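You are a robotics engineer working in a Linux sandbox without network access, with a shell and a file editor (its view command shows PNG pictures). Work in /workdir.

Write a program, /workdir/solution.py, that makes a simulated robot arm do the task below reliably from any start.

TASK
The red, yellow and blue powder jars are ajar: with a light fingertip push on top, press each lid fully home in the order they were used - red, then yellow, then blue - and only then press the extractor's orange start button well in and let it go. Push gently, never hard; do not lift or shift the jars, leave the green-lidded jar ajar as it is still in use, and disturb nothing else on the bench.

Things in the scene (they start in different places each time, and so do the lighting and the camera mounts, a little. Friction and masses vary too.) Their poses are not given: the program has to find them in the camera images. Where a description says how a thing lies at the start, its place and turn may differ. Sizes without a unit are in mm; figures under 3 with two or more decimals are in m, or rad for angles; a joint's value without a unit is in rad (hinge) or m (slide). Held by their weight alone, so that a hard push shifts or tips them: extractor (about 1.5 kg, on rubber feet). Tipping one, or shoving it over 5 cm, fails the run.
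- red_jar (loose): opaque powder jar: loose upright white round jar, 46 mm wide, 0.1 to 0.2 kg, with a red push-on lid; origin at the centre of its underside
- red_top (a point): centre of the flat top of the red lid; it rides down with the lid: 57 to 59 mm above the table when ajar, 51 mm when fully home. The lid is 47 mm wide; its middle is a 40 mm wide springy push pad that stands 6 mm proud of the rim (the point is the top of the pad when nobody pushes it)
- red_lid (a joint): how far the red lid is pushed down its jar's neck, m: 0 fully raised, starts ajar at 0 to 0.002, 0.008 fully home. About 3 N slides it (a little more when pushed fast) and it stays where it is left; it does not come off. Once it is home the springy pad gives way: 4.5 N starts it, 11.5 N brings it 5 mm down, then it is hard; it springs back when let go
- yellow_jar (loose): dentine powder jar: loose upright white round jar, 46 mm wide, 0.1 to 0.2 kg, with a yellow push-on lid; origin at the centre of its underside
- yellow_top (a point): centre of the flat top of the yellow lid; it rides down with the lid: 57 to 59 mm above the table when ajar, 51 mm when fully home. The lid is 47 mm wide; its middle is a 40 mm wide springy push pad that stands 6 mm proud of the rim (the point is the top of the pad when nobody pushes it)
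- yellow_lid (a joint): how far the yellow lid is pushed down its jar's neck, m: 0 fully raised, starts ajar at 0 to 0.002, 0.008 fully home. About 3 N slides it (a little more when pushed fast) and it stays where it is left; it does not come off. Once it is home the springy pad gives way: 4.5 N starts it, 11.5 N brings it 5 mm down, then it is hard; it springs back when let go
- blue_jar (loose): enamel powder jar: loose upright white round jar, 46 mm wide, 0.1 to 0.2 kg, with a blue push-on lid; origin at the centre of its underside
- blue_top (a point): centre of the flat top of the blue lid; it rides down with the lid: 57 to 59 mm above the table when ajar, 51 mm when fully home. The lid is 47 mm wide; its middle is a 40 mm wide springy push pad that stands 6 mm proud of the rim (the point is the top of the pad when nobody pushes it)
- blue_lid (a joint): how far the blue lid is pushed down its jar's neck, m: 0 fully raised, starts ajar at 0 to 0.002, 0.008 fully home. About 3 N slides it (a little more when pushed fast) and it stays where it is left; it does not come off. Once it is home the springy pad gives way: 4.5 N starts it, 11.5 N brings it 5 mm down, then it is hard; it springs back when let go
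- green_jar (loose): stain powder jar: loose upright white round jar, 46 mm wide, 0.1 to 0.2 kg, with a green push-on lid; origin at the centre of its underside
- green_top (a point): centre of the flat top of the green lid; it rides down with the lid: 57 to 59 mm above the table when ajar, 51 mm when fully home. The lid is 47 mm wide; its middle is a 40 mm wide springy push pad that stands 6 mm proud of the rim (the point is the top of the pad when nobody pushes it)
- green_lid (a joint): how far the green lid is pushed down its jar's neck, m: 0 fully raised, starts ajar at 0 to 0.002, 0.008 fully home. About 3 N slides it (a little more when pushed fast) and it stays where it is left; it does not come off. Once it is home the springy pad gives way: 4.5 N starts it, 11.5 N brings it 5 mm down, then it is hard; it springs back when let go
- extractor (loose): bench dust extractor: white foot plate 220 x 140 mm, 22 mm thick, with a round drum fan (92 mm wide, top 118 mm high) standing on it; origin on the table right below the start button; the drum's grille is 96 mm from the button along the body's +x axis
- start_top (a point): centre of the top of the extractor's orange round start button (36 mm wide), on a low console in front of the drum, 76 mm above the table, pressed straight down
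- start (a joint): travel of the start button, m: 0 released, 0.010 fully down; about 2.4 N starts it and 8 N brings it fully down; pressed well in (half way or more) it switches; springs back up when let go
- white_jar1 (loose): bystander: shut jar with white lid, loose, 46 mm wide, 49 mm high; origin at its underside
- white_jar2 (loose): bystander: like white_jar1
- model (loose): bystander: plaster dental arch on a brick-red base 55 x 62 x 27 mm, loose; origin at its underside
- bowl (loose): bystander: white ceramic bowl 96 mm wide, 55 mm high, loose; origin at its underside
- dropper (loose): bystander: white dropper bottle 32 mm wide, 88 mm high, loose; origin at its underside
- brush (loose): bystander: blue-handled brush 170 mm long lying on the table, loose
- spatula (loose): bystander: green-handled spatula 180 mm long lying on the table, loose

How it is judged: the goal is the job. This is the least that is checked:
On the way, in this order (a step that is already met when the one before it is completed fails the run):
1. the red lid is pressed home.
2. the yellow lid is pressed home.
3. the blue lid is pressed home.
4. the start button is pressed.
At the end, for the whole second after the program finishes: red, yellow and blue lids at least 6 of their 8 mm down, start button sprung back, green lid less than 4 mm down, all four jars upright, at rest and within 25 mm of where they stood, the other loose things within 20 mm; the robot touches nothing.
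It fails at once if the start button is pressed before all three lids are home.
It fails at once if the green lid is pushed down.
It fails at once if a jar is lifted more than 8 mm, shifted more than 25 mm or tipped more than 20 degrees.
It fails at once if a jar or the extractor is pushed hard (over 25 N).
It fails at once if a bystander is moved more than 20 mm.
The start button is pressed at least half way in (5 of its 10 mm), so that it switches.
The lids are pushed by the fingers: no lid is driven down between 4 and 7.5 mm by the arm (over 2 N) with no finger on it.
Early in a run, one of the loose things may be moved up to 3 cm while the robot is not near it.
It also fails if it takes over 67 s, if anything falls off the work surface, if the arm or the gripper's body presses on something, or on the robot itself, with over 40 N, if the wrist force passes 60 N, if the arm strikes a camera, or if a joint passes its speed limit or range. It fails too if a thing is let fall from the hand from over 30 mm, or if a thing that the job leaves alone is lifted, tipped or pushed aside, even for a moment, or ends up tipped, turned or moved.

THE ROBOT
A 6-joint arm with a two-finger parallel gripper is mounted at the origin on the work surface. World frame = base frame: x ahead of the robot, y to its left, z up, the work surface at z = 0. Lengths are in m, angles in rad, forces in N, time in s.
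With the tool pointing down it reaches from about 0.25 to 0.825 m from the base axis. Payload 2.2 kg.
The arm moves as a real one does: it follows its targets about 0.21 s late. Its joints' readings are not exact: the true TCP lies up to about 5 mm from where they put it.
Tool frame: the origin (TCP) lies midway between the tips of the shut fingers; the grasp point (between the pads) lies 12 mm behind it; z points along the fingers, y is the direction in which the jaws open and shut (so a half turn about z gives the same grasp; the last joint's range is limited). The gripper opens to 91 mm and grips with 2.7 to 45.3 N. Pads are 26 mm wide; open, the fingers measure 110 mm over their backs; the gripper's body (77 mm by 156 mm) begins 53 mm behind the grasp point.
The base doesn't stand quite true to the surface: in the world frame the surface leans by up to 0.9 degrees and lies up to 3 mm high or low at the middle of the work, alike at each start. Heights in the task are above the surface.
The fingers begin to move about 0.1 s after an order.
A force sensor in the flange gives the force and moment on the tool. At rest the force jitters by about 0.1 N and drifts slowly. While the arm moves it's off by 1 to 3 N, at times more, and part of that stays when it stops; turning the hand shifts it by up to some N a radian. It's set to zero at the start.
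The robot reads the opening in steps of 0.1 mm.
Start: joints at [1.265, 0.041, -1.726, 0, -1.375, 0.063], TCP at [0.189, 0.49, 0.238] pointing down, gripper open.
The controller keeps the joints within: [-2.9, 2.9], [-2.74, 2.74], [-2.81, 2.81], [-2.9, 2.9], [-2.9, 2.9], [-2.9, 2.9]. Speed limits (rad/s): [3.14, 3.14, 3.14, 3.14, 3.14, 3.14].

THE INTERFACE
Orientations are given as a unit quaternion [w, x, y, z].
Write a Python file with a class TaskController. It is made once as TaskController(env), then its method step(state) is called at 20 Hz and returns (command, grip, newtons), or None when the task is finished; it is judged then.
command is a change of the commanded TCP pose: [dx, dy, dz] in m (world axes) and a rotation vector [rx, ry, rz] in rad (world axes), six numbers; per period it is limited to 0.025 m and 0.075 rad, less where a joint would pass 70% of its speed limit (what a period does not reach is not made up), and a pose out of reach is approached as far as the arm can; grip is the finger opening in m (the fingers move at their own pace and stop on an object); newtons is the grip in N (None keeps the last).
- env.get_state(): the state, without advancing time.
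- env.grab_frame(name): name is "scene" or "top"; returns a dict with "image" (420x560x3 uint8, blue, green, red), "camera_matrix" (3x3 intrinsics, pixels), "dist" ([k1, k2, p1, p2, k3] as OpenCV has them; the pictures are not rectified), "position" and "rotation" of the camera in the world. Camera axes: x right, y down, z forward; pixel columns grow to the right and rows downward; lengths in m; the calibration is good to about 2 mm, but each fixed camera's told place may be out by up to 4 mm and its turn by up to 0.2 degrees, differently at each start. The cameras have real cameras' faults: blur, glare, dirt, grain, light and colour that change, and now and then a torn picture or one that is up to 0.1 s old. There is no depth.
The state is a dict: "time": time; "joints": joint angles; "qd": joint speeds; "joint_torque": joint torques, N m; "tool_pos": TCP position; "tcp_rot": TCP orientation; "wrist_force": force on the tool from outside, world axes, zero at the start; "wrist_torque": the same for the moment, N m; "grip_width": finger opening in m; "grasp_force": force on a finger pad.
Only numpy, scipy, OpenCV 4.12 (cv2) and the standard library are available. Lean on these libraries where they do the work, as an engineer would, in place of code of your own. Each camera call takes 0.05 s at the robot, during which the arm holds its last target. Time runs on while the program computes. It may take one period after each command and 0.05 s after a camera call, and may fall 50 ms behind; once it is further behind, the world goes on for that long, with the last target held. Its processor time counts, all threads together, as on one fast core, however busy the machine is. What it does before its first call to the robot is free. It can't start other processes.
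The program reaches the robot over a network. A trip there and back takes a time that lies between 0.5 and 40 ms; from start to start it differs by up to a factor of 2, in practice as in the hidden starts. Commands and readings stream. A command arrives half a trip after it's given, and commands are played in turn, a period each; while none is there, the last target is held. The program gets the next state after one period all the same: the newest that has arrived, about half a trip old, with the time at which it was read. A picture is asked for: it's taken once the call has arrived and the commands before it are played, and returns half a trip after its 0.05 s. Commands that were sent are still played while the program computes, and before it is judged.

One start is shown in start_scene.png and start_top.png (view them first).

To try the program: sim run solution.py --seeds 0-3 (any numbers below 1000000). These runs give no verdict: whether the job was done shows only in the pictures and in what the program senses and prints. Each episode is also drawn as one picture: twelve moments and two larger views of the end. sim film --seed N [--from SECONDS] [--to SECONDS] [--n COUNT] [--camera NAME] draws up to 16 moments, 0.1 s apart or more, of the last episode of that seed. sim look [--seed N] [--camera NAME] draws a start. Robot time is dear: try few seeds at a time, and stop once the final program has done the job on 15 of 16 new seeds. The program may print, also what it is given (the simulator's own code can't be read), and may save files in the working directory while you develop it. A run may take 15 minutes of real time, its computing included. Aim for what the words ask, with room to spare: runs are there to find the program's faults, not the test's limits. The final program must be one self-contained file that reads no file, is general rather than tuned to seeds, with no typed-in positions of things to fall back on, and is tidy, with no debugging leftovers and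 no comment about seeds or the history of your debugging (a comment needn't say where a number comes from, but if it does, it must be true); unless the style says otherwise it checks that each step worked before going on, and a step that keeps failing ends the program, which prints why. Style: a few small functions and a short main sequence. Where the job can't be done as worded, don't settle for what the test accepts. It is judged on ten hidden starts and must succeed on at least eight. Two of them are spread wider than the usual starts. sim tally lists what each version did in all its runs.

View /workdir/start_scene.png

View /workdir/start_top.png

```bash
cd /workdir; ls -la; sim --help; sim run --help; sim look --help; nproc; python3 -c "import cv2,scipy;print(cv2.__version__,scipy.__version__)"
```

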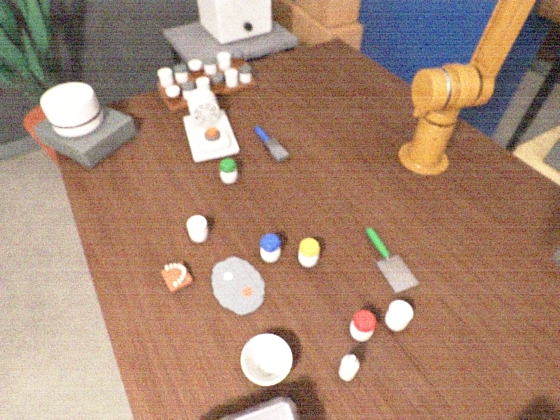

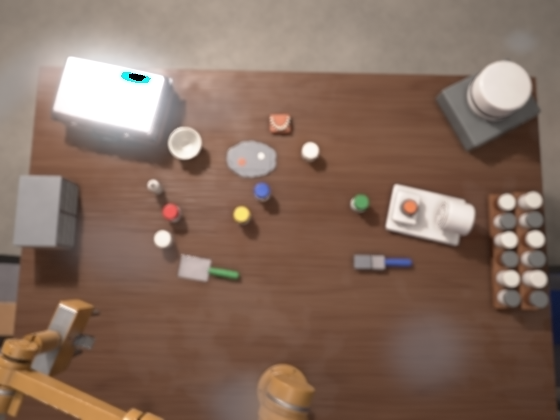

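```text
total 696
drwxr-xr-x  3 agent agent   4096 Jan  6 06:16 .
drwxr-xr-x 23 root  root    4096 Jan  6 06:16 ..
drwxr-xr-x  2 agent agent   4096 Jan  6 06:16 pics
-rw-r--r--  1 agent agent 486784 Jan  1  1970 start_scene.png
-rw-r--r--  1 agent agent 211872 Jan  1  1970 start_top.png
usage: sim [-h] {run,look,film,tally} ...

positional arguments:
  {run,look,film,tally}

options:
  -h, --help            show this help message and exit
usage: sim run [-h] [--seeds SEEDS] [--film] program

positional arguments:
  program

options:
  -h, --help     show this help message and exit
  --seeds SEEDS
  --film
usage: sim look [-h] [--seed SEED] [--camera CAMERA]

options:
  -h, --help       show this help message and exit
  --seed SEED
  --camera CAMERA
4
4.12.0 1.16.1
```

```bash
cd /workdir; mkdir -p dev; cat > cap.py <<'E'
import numpy as np, pickle, time, os
class TaskController:
    def __init__(s, env):
        s.env=env
    def step(s, st):
        fr={n:[s.env.grab_frame(n) for _ in range(6)] for n in ("top","scene")}
        k=len(os.listdir('/workdir/dev'))
        pickle.dump((fr,st),open(f'/workdir/dev/cap{k}.pkl','wb'))
        np.set_printoptions(precision=4,suppress=True)
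        print(k,st)
        for n in fr: print(n,{a:b for a,b in fr[n][0].items() if a!='image'})
        print(s.env.get_state()['time'])
        return None
E
sim run cap.py --seeds 0-3; ls dev pics; sim look --seed 5 --camera top
```

```text
seed 0: ran (2.07 s)
  peaks (forces smoothed over 0.04 s; joint_speed as a share of its limit): {'wrist_N': 0.02, 'joint_speed': 0.0}
  printed:
    3 {'time': 0.0, 'joints': array([ 1.2646,  0.0416, -1.727 ,  0.0001, -1.3746,  0.0626]), 'qd': array([ 0.0018, -0.001 , -0.0041, -0.0018, -0.0022, -0.0005]), 'joint_torque': array([ -0.0808, -20.1709,  17.1784,  -0.4911,  -0.0471,   0.0097]), 'tool_pos': array([0.1891, 0.4893, 0.2377]), 'tcp_rot': array([ 0.0005,  0.8248,  0.5655, -0.0007]), 'wrist_force': array([0., 0., 0.]), 'wrist_torque': array([-0.0001, -0.0009,  0.0006]), 'grasp_force': 0.0, 'grip_width': 0.0913}
    top {'camera_matrix': array([[470.435,   0.   , 279.5  ],
           [  0.   , 470.435, 209.5  ],
           [  0.   ,   0.   ,   1.   ]]), 'dist': array([0., 0., 0., 0., 0.]), 'position': array([ 0.3082, -0.0188,  1.4314]), 'rotation': array([ 0.0638, -0.7021,  0.707 , -0.0556])}
    scene {'camera_matrix': array([[380.6775,   0.    , 277.7937],
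           [  0.    , 380.1525, 209.64  ],
           [  0.    ,   0.    ,   1.    ]]), 'dist': array([-0.0553,  0.0612, -0.0003,  0.0012, -0.0208]), 'position': array([0.8165, 0.5434, 0.8055]), 'rotation': array([-0.0875,  0.2207,  0.9155, -0.3249])}
    0.7583
seed 1: ran (2.07 s)
  peaks (forces smoothed over 0.04 s; joint_speed as a share of its limit): {'wrist_N': 0.02, 'joint_speed': 0.0}
  printed:
    1 {'time': 0.0, 'joints': array([ 1.2646,  0.0416, -1.727 ,  0.0001, -1.3746,  0.0626]), 'qd': array([-0.0008,  0.0009, -0.0036, -0.0004,  0.0052,  0.0028]), 'joint_torque': array([ -0.0755, -20.2029,  17.1904,  -0.4874,  -0.0201,   0.0226]), 'tool_pos': array([0.1891, 0.4893, 0.2376]), 'tcp_rot': array([ 0.0005,  0.8248,  0.5655, -0.0007]), 'wrist_force': array([0., 0., 0.]), 'wrist_torque': array([0.0107, 0.0071, 0.004 ]), 'grasp_force': 0.0, 'grip_width': 0.0913}
    top {'camera_matrix': array([[470.435,   0.   , 279.5  ],
           [  0.   , 470.435, 209.5  ],
           [  0.   ,   0.   ,   1.   ]]), 'dist': array([0., 0., 0., 0., 0.]), 'position': array([ 0.2933, -0.0093,  1.4543]), 'rotation': array([ 0.0674, -0.6967,  0.7119, -0.0566])}
    scene {'camera_matrix': array([[380.6775,   0.    , 277.7937],
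           [  0.    , 380.1525, 209.64  ],
           [  0.    ,   0.    ,   1.    ]]), 'dist': array([-0.0553,  0.0612, -0.0003,  0.0012, -0.0208]), 'position': array([0.8182, 0.5219, 0.7688]), 'rotation': array([-0.0917,  0.2344,  0.9119, -0.3241])}
    0.7583
seed 2: ran (2.07 s)
  peaks (forces smoothed over 0.04 s; joint_speed as a share of its limit): {'wrist_N': 0.02, 'joint_speed': 0.0}
  printed:
    2 {'time': 0.0, 'joints': array([ 1.2646,  0.0416, -1.727 ,  0.0001, -1.3746,  0.0626]), 'qd': array([-0.0013, -0.0015,  0.0021,  0.0012,  0.0033, -0.0033]), 'joint_torque': array([ -0.0807, -20.2244,  17.1774,  -0.4916,  -0.0449,  -0.0177]), 'tool_pos': array([0.1891, 0.4893, 0.2376]), 'tcp_rot': array([ 0.0005,  0.8248,  0.5655, -0.0007]), 'wrist_force': array([0., 0., 0.]), 'wrist_torque': array([-0.0002,  0.0016,  0.0012]), 'grasp_force': 0.0, 'grip_width': 0.0913}
    top {'camera_matrix': array([[470.435,   0.   , 279.5  ],
           [  0.   , 470.435, 209.5  ],
           [  0.   ,   0.   ,   1.   ]]), 'dist': array([0., 0., 0., 0., 0.]), 'position': array([0.303 , 0.0086, 1.4576]), 'rotation': array([-0.0575,  0.71  , -0.6989,  0.0638])}
    scene {'camera_matrix': array([[380.6775,   0.    , 277.7937],
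           [  0.    , 380.1525, 209.64  ],
           [  0.    ,   0.    ,   1.    ]]), 'dist': array([-0.0553,  0.0612, -0.0003,  0.0012, -0.0208]), 'position': array([0.8364, 0.5481, 0.7932]), 'rotation': array([-0.0822,  0.2328,  0.9087, -0.3366])}
    0.7583
seed 3: ran (2.05 s)
  peaks (forces smoothed over 0.04 s; joint_speed as a share of its limit): {'wrist_N': 0.02, 'joint_speed': 0.0}
  printed:
    0 {'time': 0.0, 'joints': array([ 1.2646,  0.0416, -1.7271,  0.0001, -1.3746,  0.0626]), 'qd': array([-0.0019,  0.0021,  0.0001,  0.0019,  0.0003, -0.0024]), 'joint_torque': array([ -0.1011, -20.2605,  17.1719,  -0.4642,  -0.0334,  -0.0036]), 'tool_pos': array([0.1891, 0.4893, 0.2376]), 'tcp_rot': array([ 0.0005,  0.8248,  0.5655, -0.0007]), 'wrist_force': array([0., 0., 0.]), 'wrist_torque': array([-0.0084,  0.0013,  0.0064]), 'grasp_force': 0.0, 'grip_width': 0.0913}
    top {'camera_matrix': array([[470.435,   0.   , 279.5  ],
           [  0.   , 470.435, 209.5  ],
           [  0.   ,   0.   ,   1.   ]]), 'dist': array([0., 0., 0., 0., 0.]), 'position': array([ 0.3162, -0.0084,  1.4586]), 'rotation': array([-0.0593,  0.7127, -0.6975,  0.0446])}
    scene {'camera_matrix': array([[380.6775,   0.    , 277.7937],
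           [  0.    , 380.1525, 209.64  ],
           [  0.    ,   0.    ,   1.    ]]), 'dist': array([-0.0553,  0.0612, -0.0003,  0.0012, -0.0208]), 'position': array([0.835 , 0.5322, 0.7942]), 'rotation': array([-0.0863,  0.2309,  0.9115, -0.3291])}
    0.7417
4 run
dev:
cap0.pkl
cap1.pkl
cap2.pkl
cap3.pkl

pics:
picture: /workdir/pics/look_1.png
```

```bash
cd /workdir; cat > v.py <<'E'
import pickle,cv2,numpy as np,sys
rows=[]
for k in range(4):
    fr,st=pickle.load(open(f'dev/cap{k}.pkl','rb'))
    rows.append(np.hstack([np.median([f['image'] for f in fr[n]],0).astype(np.uint8) for n in ('top','scene')]))
cv2.imwrite('a.png',cv2.resize(np.vstack(rows[:2]),None,fx=1.6,fy=1.6,interpolation=cv2.INTER_CUBIC))
cv2.imwrite('b.png',cv2.resize(np.vstack(rows[2:]),None,fx=1.6,fy=1.6,interpolation=cv2.INTER_CUBIC))
E
python3 v.py
```

View /workdir/a.png

View /workdir/b.png

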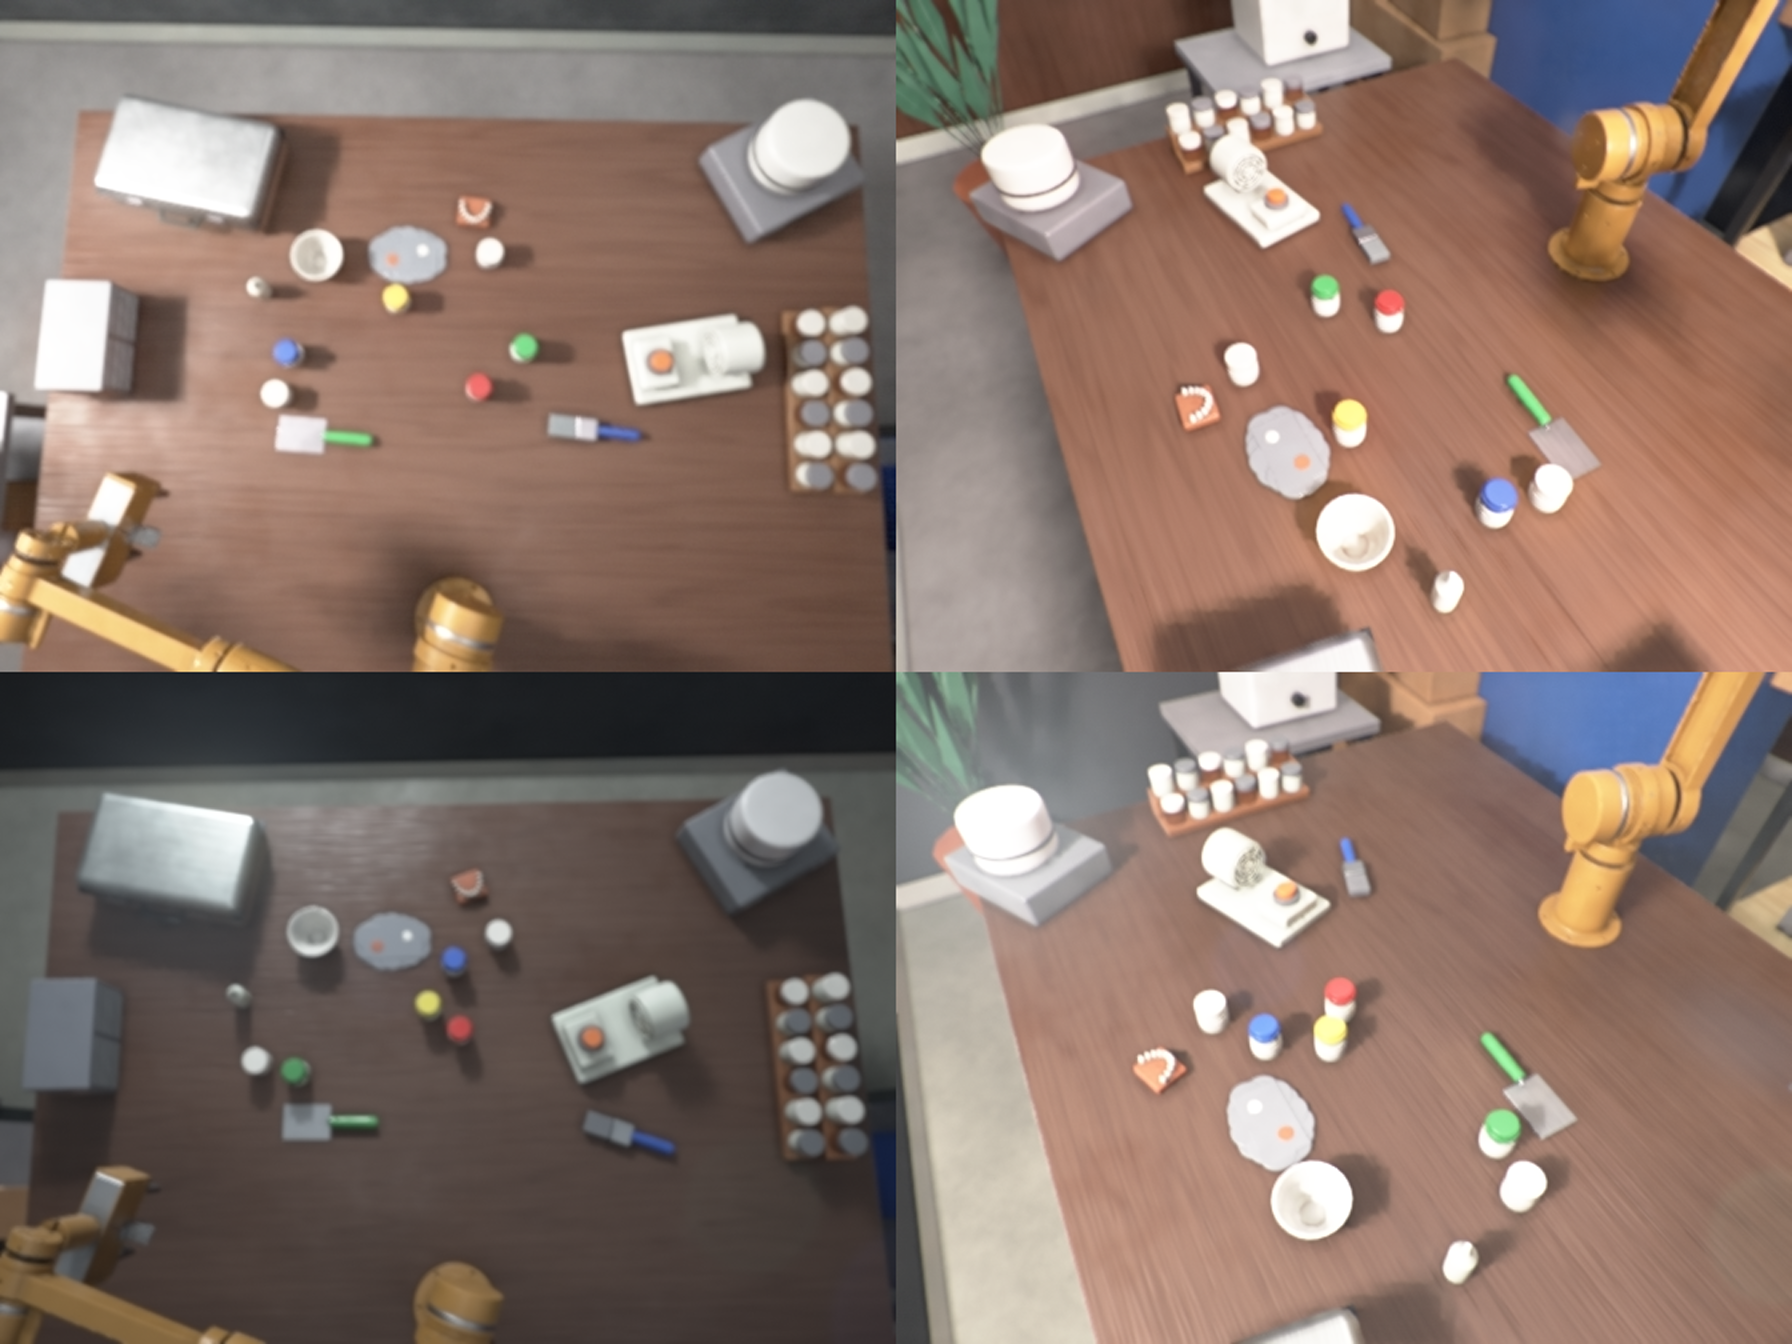

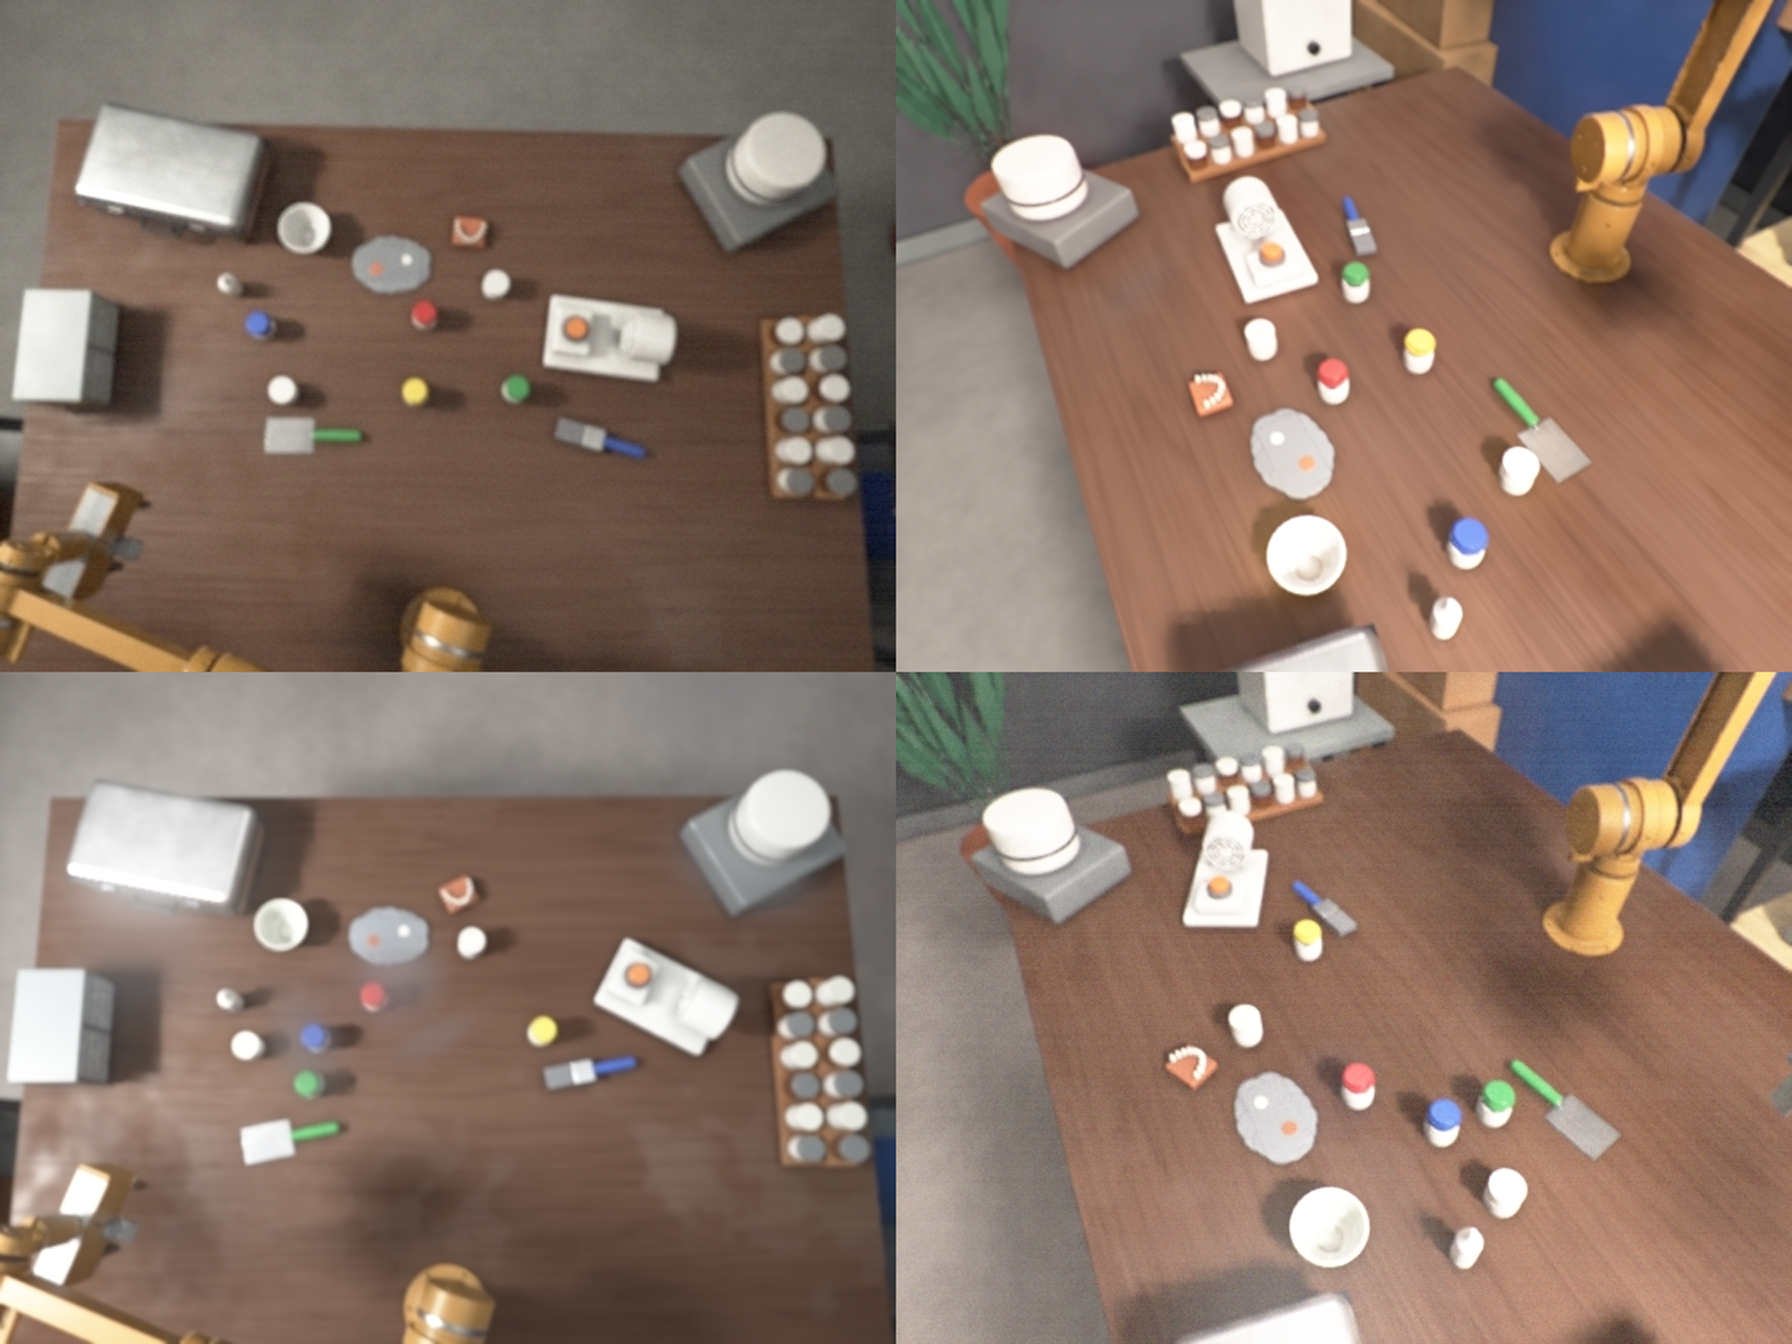

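```bash
cd /workdir; cat > v2.py <<'E'
import pickle,cv2,numpy as np,sys
from scipy.spatial.transform import Rotation as R
def plan(f,img,z,c,half=0.06,n=180):
    g=np.linspace(half,-half,n); X,Y=np.meshgrid(c[0]+g,c[1]+g,indexing='ij')
    P=np.stack([X,Y,np.full_like(X,z)],-1).reshape(-1,3)
    Pc=R.from_quat(f['rotation'],scalar_first=True).inv().apply(P-f['position'])
    uv=cv2.projectPoints(Pc,np.zeros(3),np.zeros(3),f['camera_matrix'],f['dist'])[0].reshape(n,n,2).astype(np.float32)
    return cv2.remap(img,uv,None,cv2.INTER_CUBIC)
def back(f,uv,z):
    d=R.from_quat(f['rotation'],scalar_first=True).apply([*cv2.undistortPoints(np.float64([[uv]]),f['camera_matrix'],f['dist'])[0,0],1])
    return f['position']+d*(z-f['position'][2])/d[2]
px={0:[(479,386),(396,298),(287,352),(660,362),(474,212)],1:[(459,1028-672),(428,1004-672),(454,961-672),(592,1038-672),(468,885-672)],2:[(424,314),(414,391),(258,324),(576,328),(470,232)],3:[(373,996-672),(542,1030-672),(314,1037-672),(638,974-672),(458,893-672)]}
rows=[]
for k in range(4):
    fr,st=pickle.load(open(f'dev/cap{k}.pkl','rb'))
    im={n:np.median([f['image'] for f in fr[n]],0).astype(np.uint8) for n in fr}
    row=[]
    for p,z in zip(px[k],[.058]*3+[.076,.015]):
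        c=back(fr['top'][0],(np.array(p)+.5)/1.6-.5,z)
        s=''
        for n in fr:
            v=plan(fr[n][0],im[n],z,c); row.append(v)
            m=np.median(v[78:102,78:102].reshape(-1,3),0).astype(np.uint8)
            s+=f' {m} hsv{cv2.cvtColor(m[None,None],cv2.COLOR_BGR2HSV)[0,0]}'
        print(k,c.round(3),s)
    rows.append(np.hstack(row))
cv2.imwrite('a.png',np.vstack(rows))
E
python3 v2.py
```

View /workdir/a.png

```text
0 [ 0.43  -0.038  0.058]  [111 113 243] hsv[  0 139 243] [ 98 102 250] hsv[  1 155 250]
0 [0.593 0.123 0.058]  [151 251 255] hsv[ 29 104 255] [152 252 255] hsv[ 29 103 255]
0 [0.486 0.325 0.058]  [246 168 135] hsv[111 115 246] [248 171 142] hsv[112 109 248]
0 [ 0.479 -0.369  0.076]  [112 166 247] hsv[ 12 139 247] [130 180 245] hsv[ 13 120 245]
0 [ 0.779 -0.023  0.015]  [118 146 209] hsv[  9 111 209] [116 150 232] hsv[  9 127 232]
1 [ 0.502 -0.011  0.058]  [ 79  78 189] hsv[  0 150 189] [132 137 255] hsv[  1 123 255]
1 [0.549 0.046 0.058]  [113 215 219] hsv[ 29 123 219] [175 255 255] hsv[ 30  80 255]
1 [ 0.631 -0.004  0.058]  [196 114  84] hsv[112 146 196] [253 181 137] hsv[109 117 253]
1 [ 0.475 -0.255  0.076]  [ 87 124 200] hsv[ 10 144 200] [144 206 254] hsv[ 17 110 254]
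1 [ 0.797 -0.036  0.015]  [101 117 163] hsv[  8  97 163] [147 186 249] hsv[ 11 104 249]
2 [0.586 0.043 0.058]  [ 77  80 208] hsv[  1 161 208] [120 127 250] hsv[  2 133 250]
2 [0.44  0.059 0.058]  [113 225 244] hsv[ 26 137 244] [156 252 255] hsv[ 29  99 255]
2 [0.562 0.356 0.058]  [211 131 106] hsv[113 127 211] [248 166 133] hsv[111 118 248]
2 [ 0.561 -0.242  0.076]  [ 91 147 233] hsv[ 12 155 233] [134 195 251] hsv[ 16 119 251]
2 [ 0.763 -0.044  0.015]  [ 90 118 177] hsv[ 10 125 177] [121 162 245] hsv[ 10 129 245]
3 [0.565 0.135 0.058]  [122 122 220] hsv[  0 114 220] [145 148 254] hsv[  1 109 254]
3 [ 0.499 -0.177  0.058]  [143 249 253] hsv[ 29 111 253] [153 253 255] hsv[ 29 102 255]
3 [0.489 0.243 0.058]  [217 145 127] hsv[114 106 217] [248 174 138] hsv[110 113 248]
3 [ 0.599 -0.354  0.076]  [116 173 247] hsv[ 13 135 247] [121 192 253] hsv[ 16 133 253]
3 [ 0.777 -0.025  0.015]  [110 137 199] hsv[  9 114 199] [124 159 236] hsv[  9 121 236]
```

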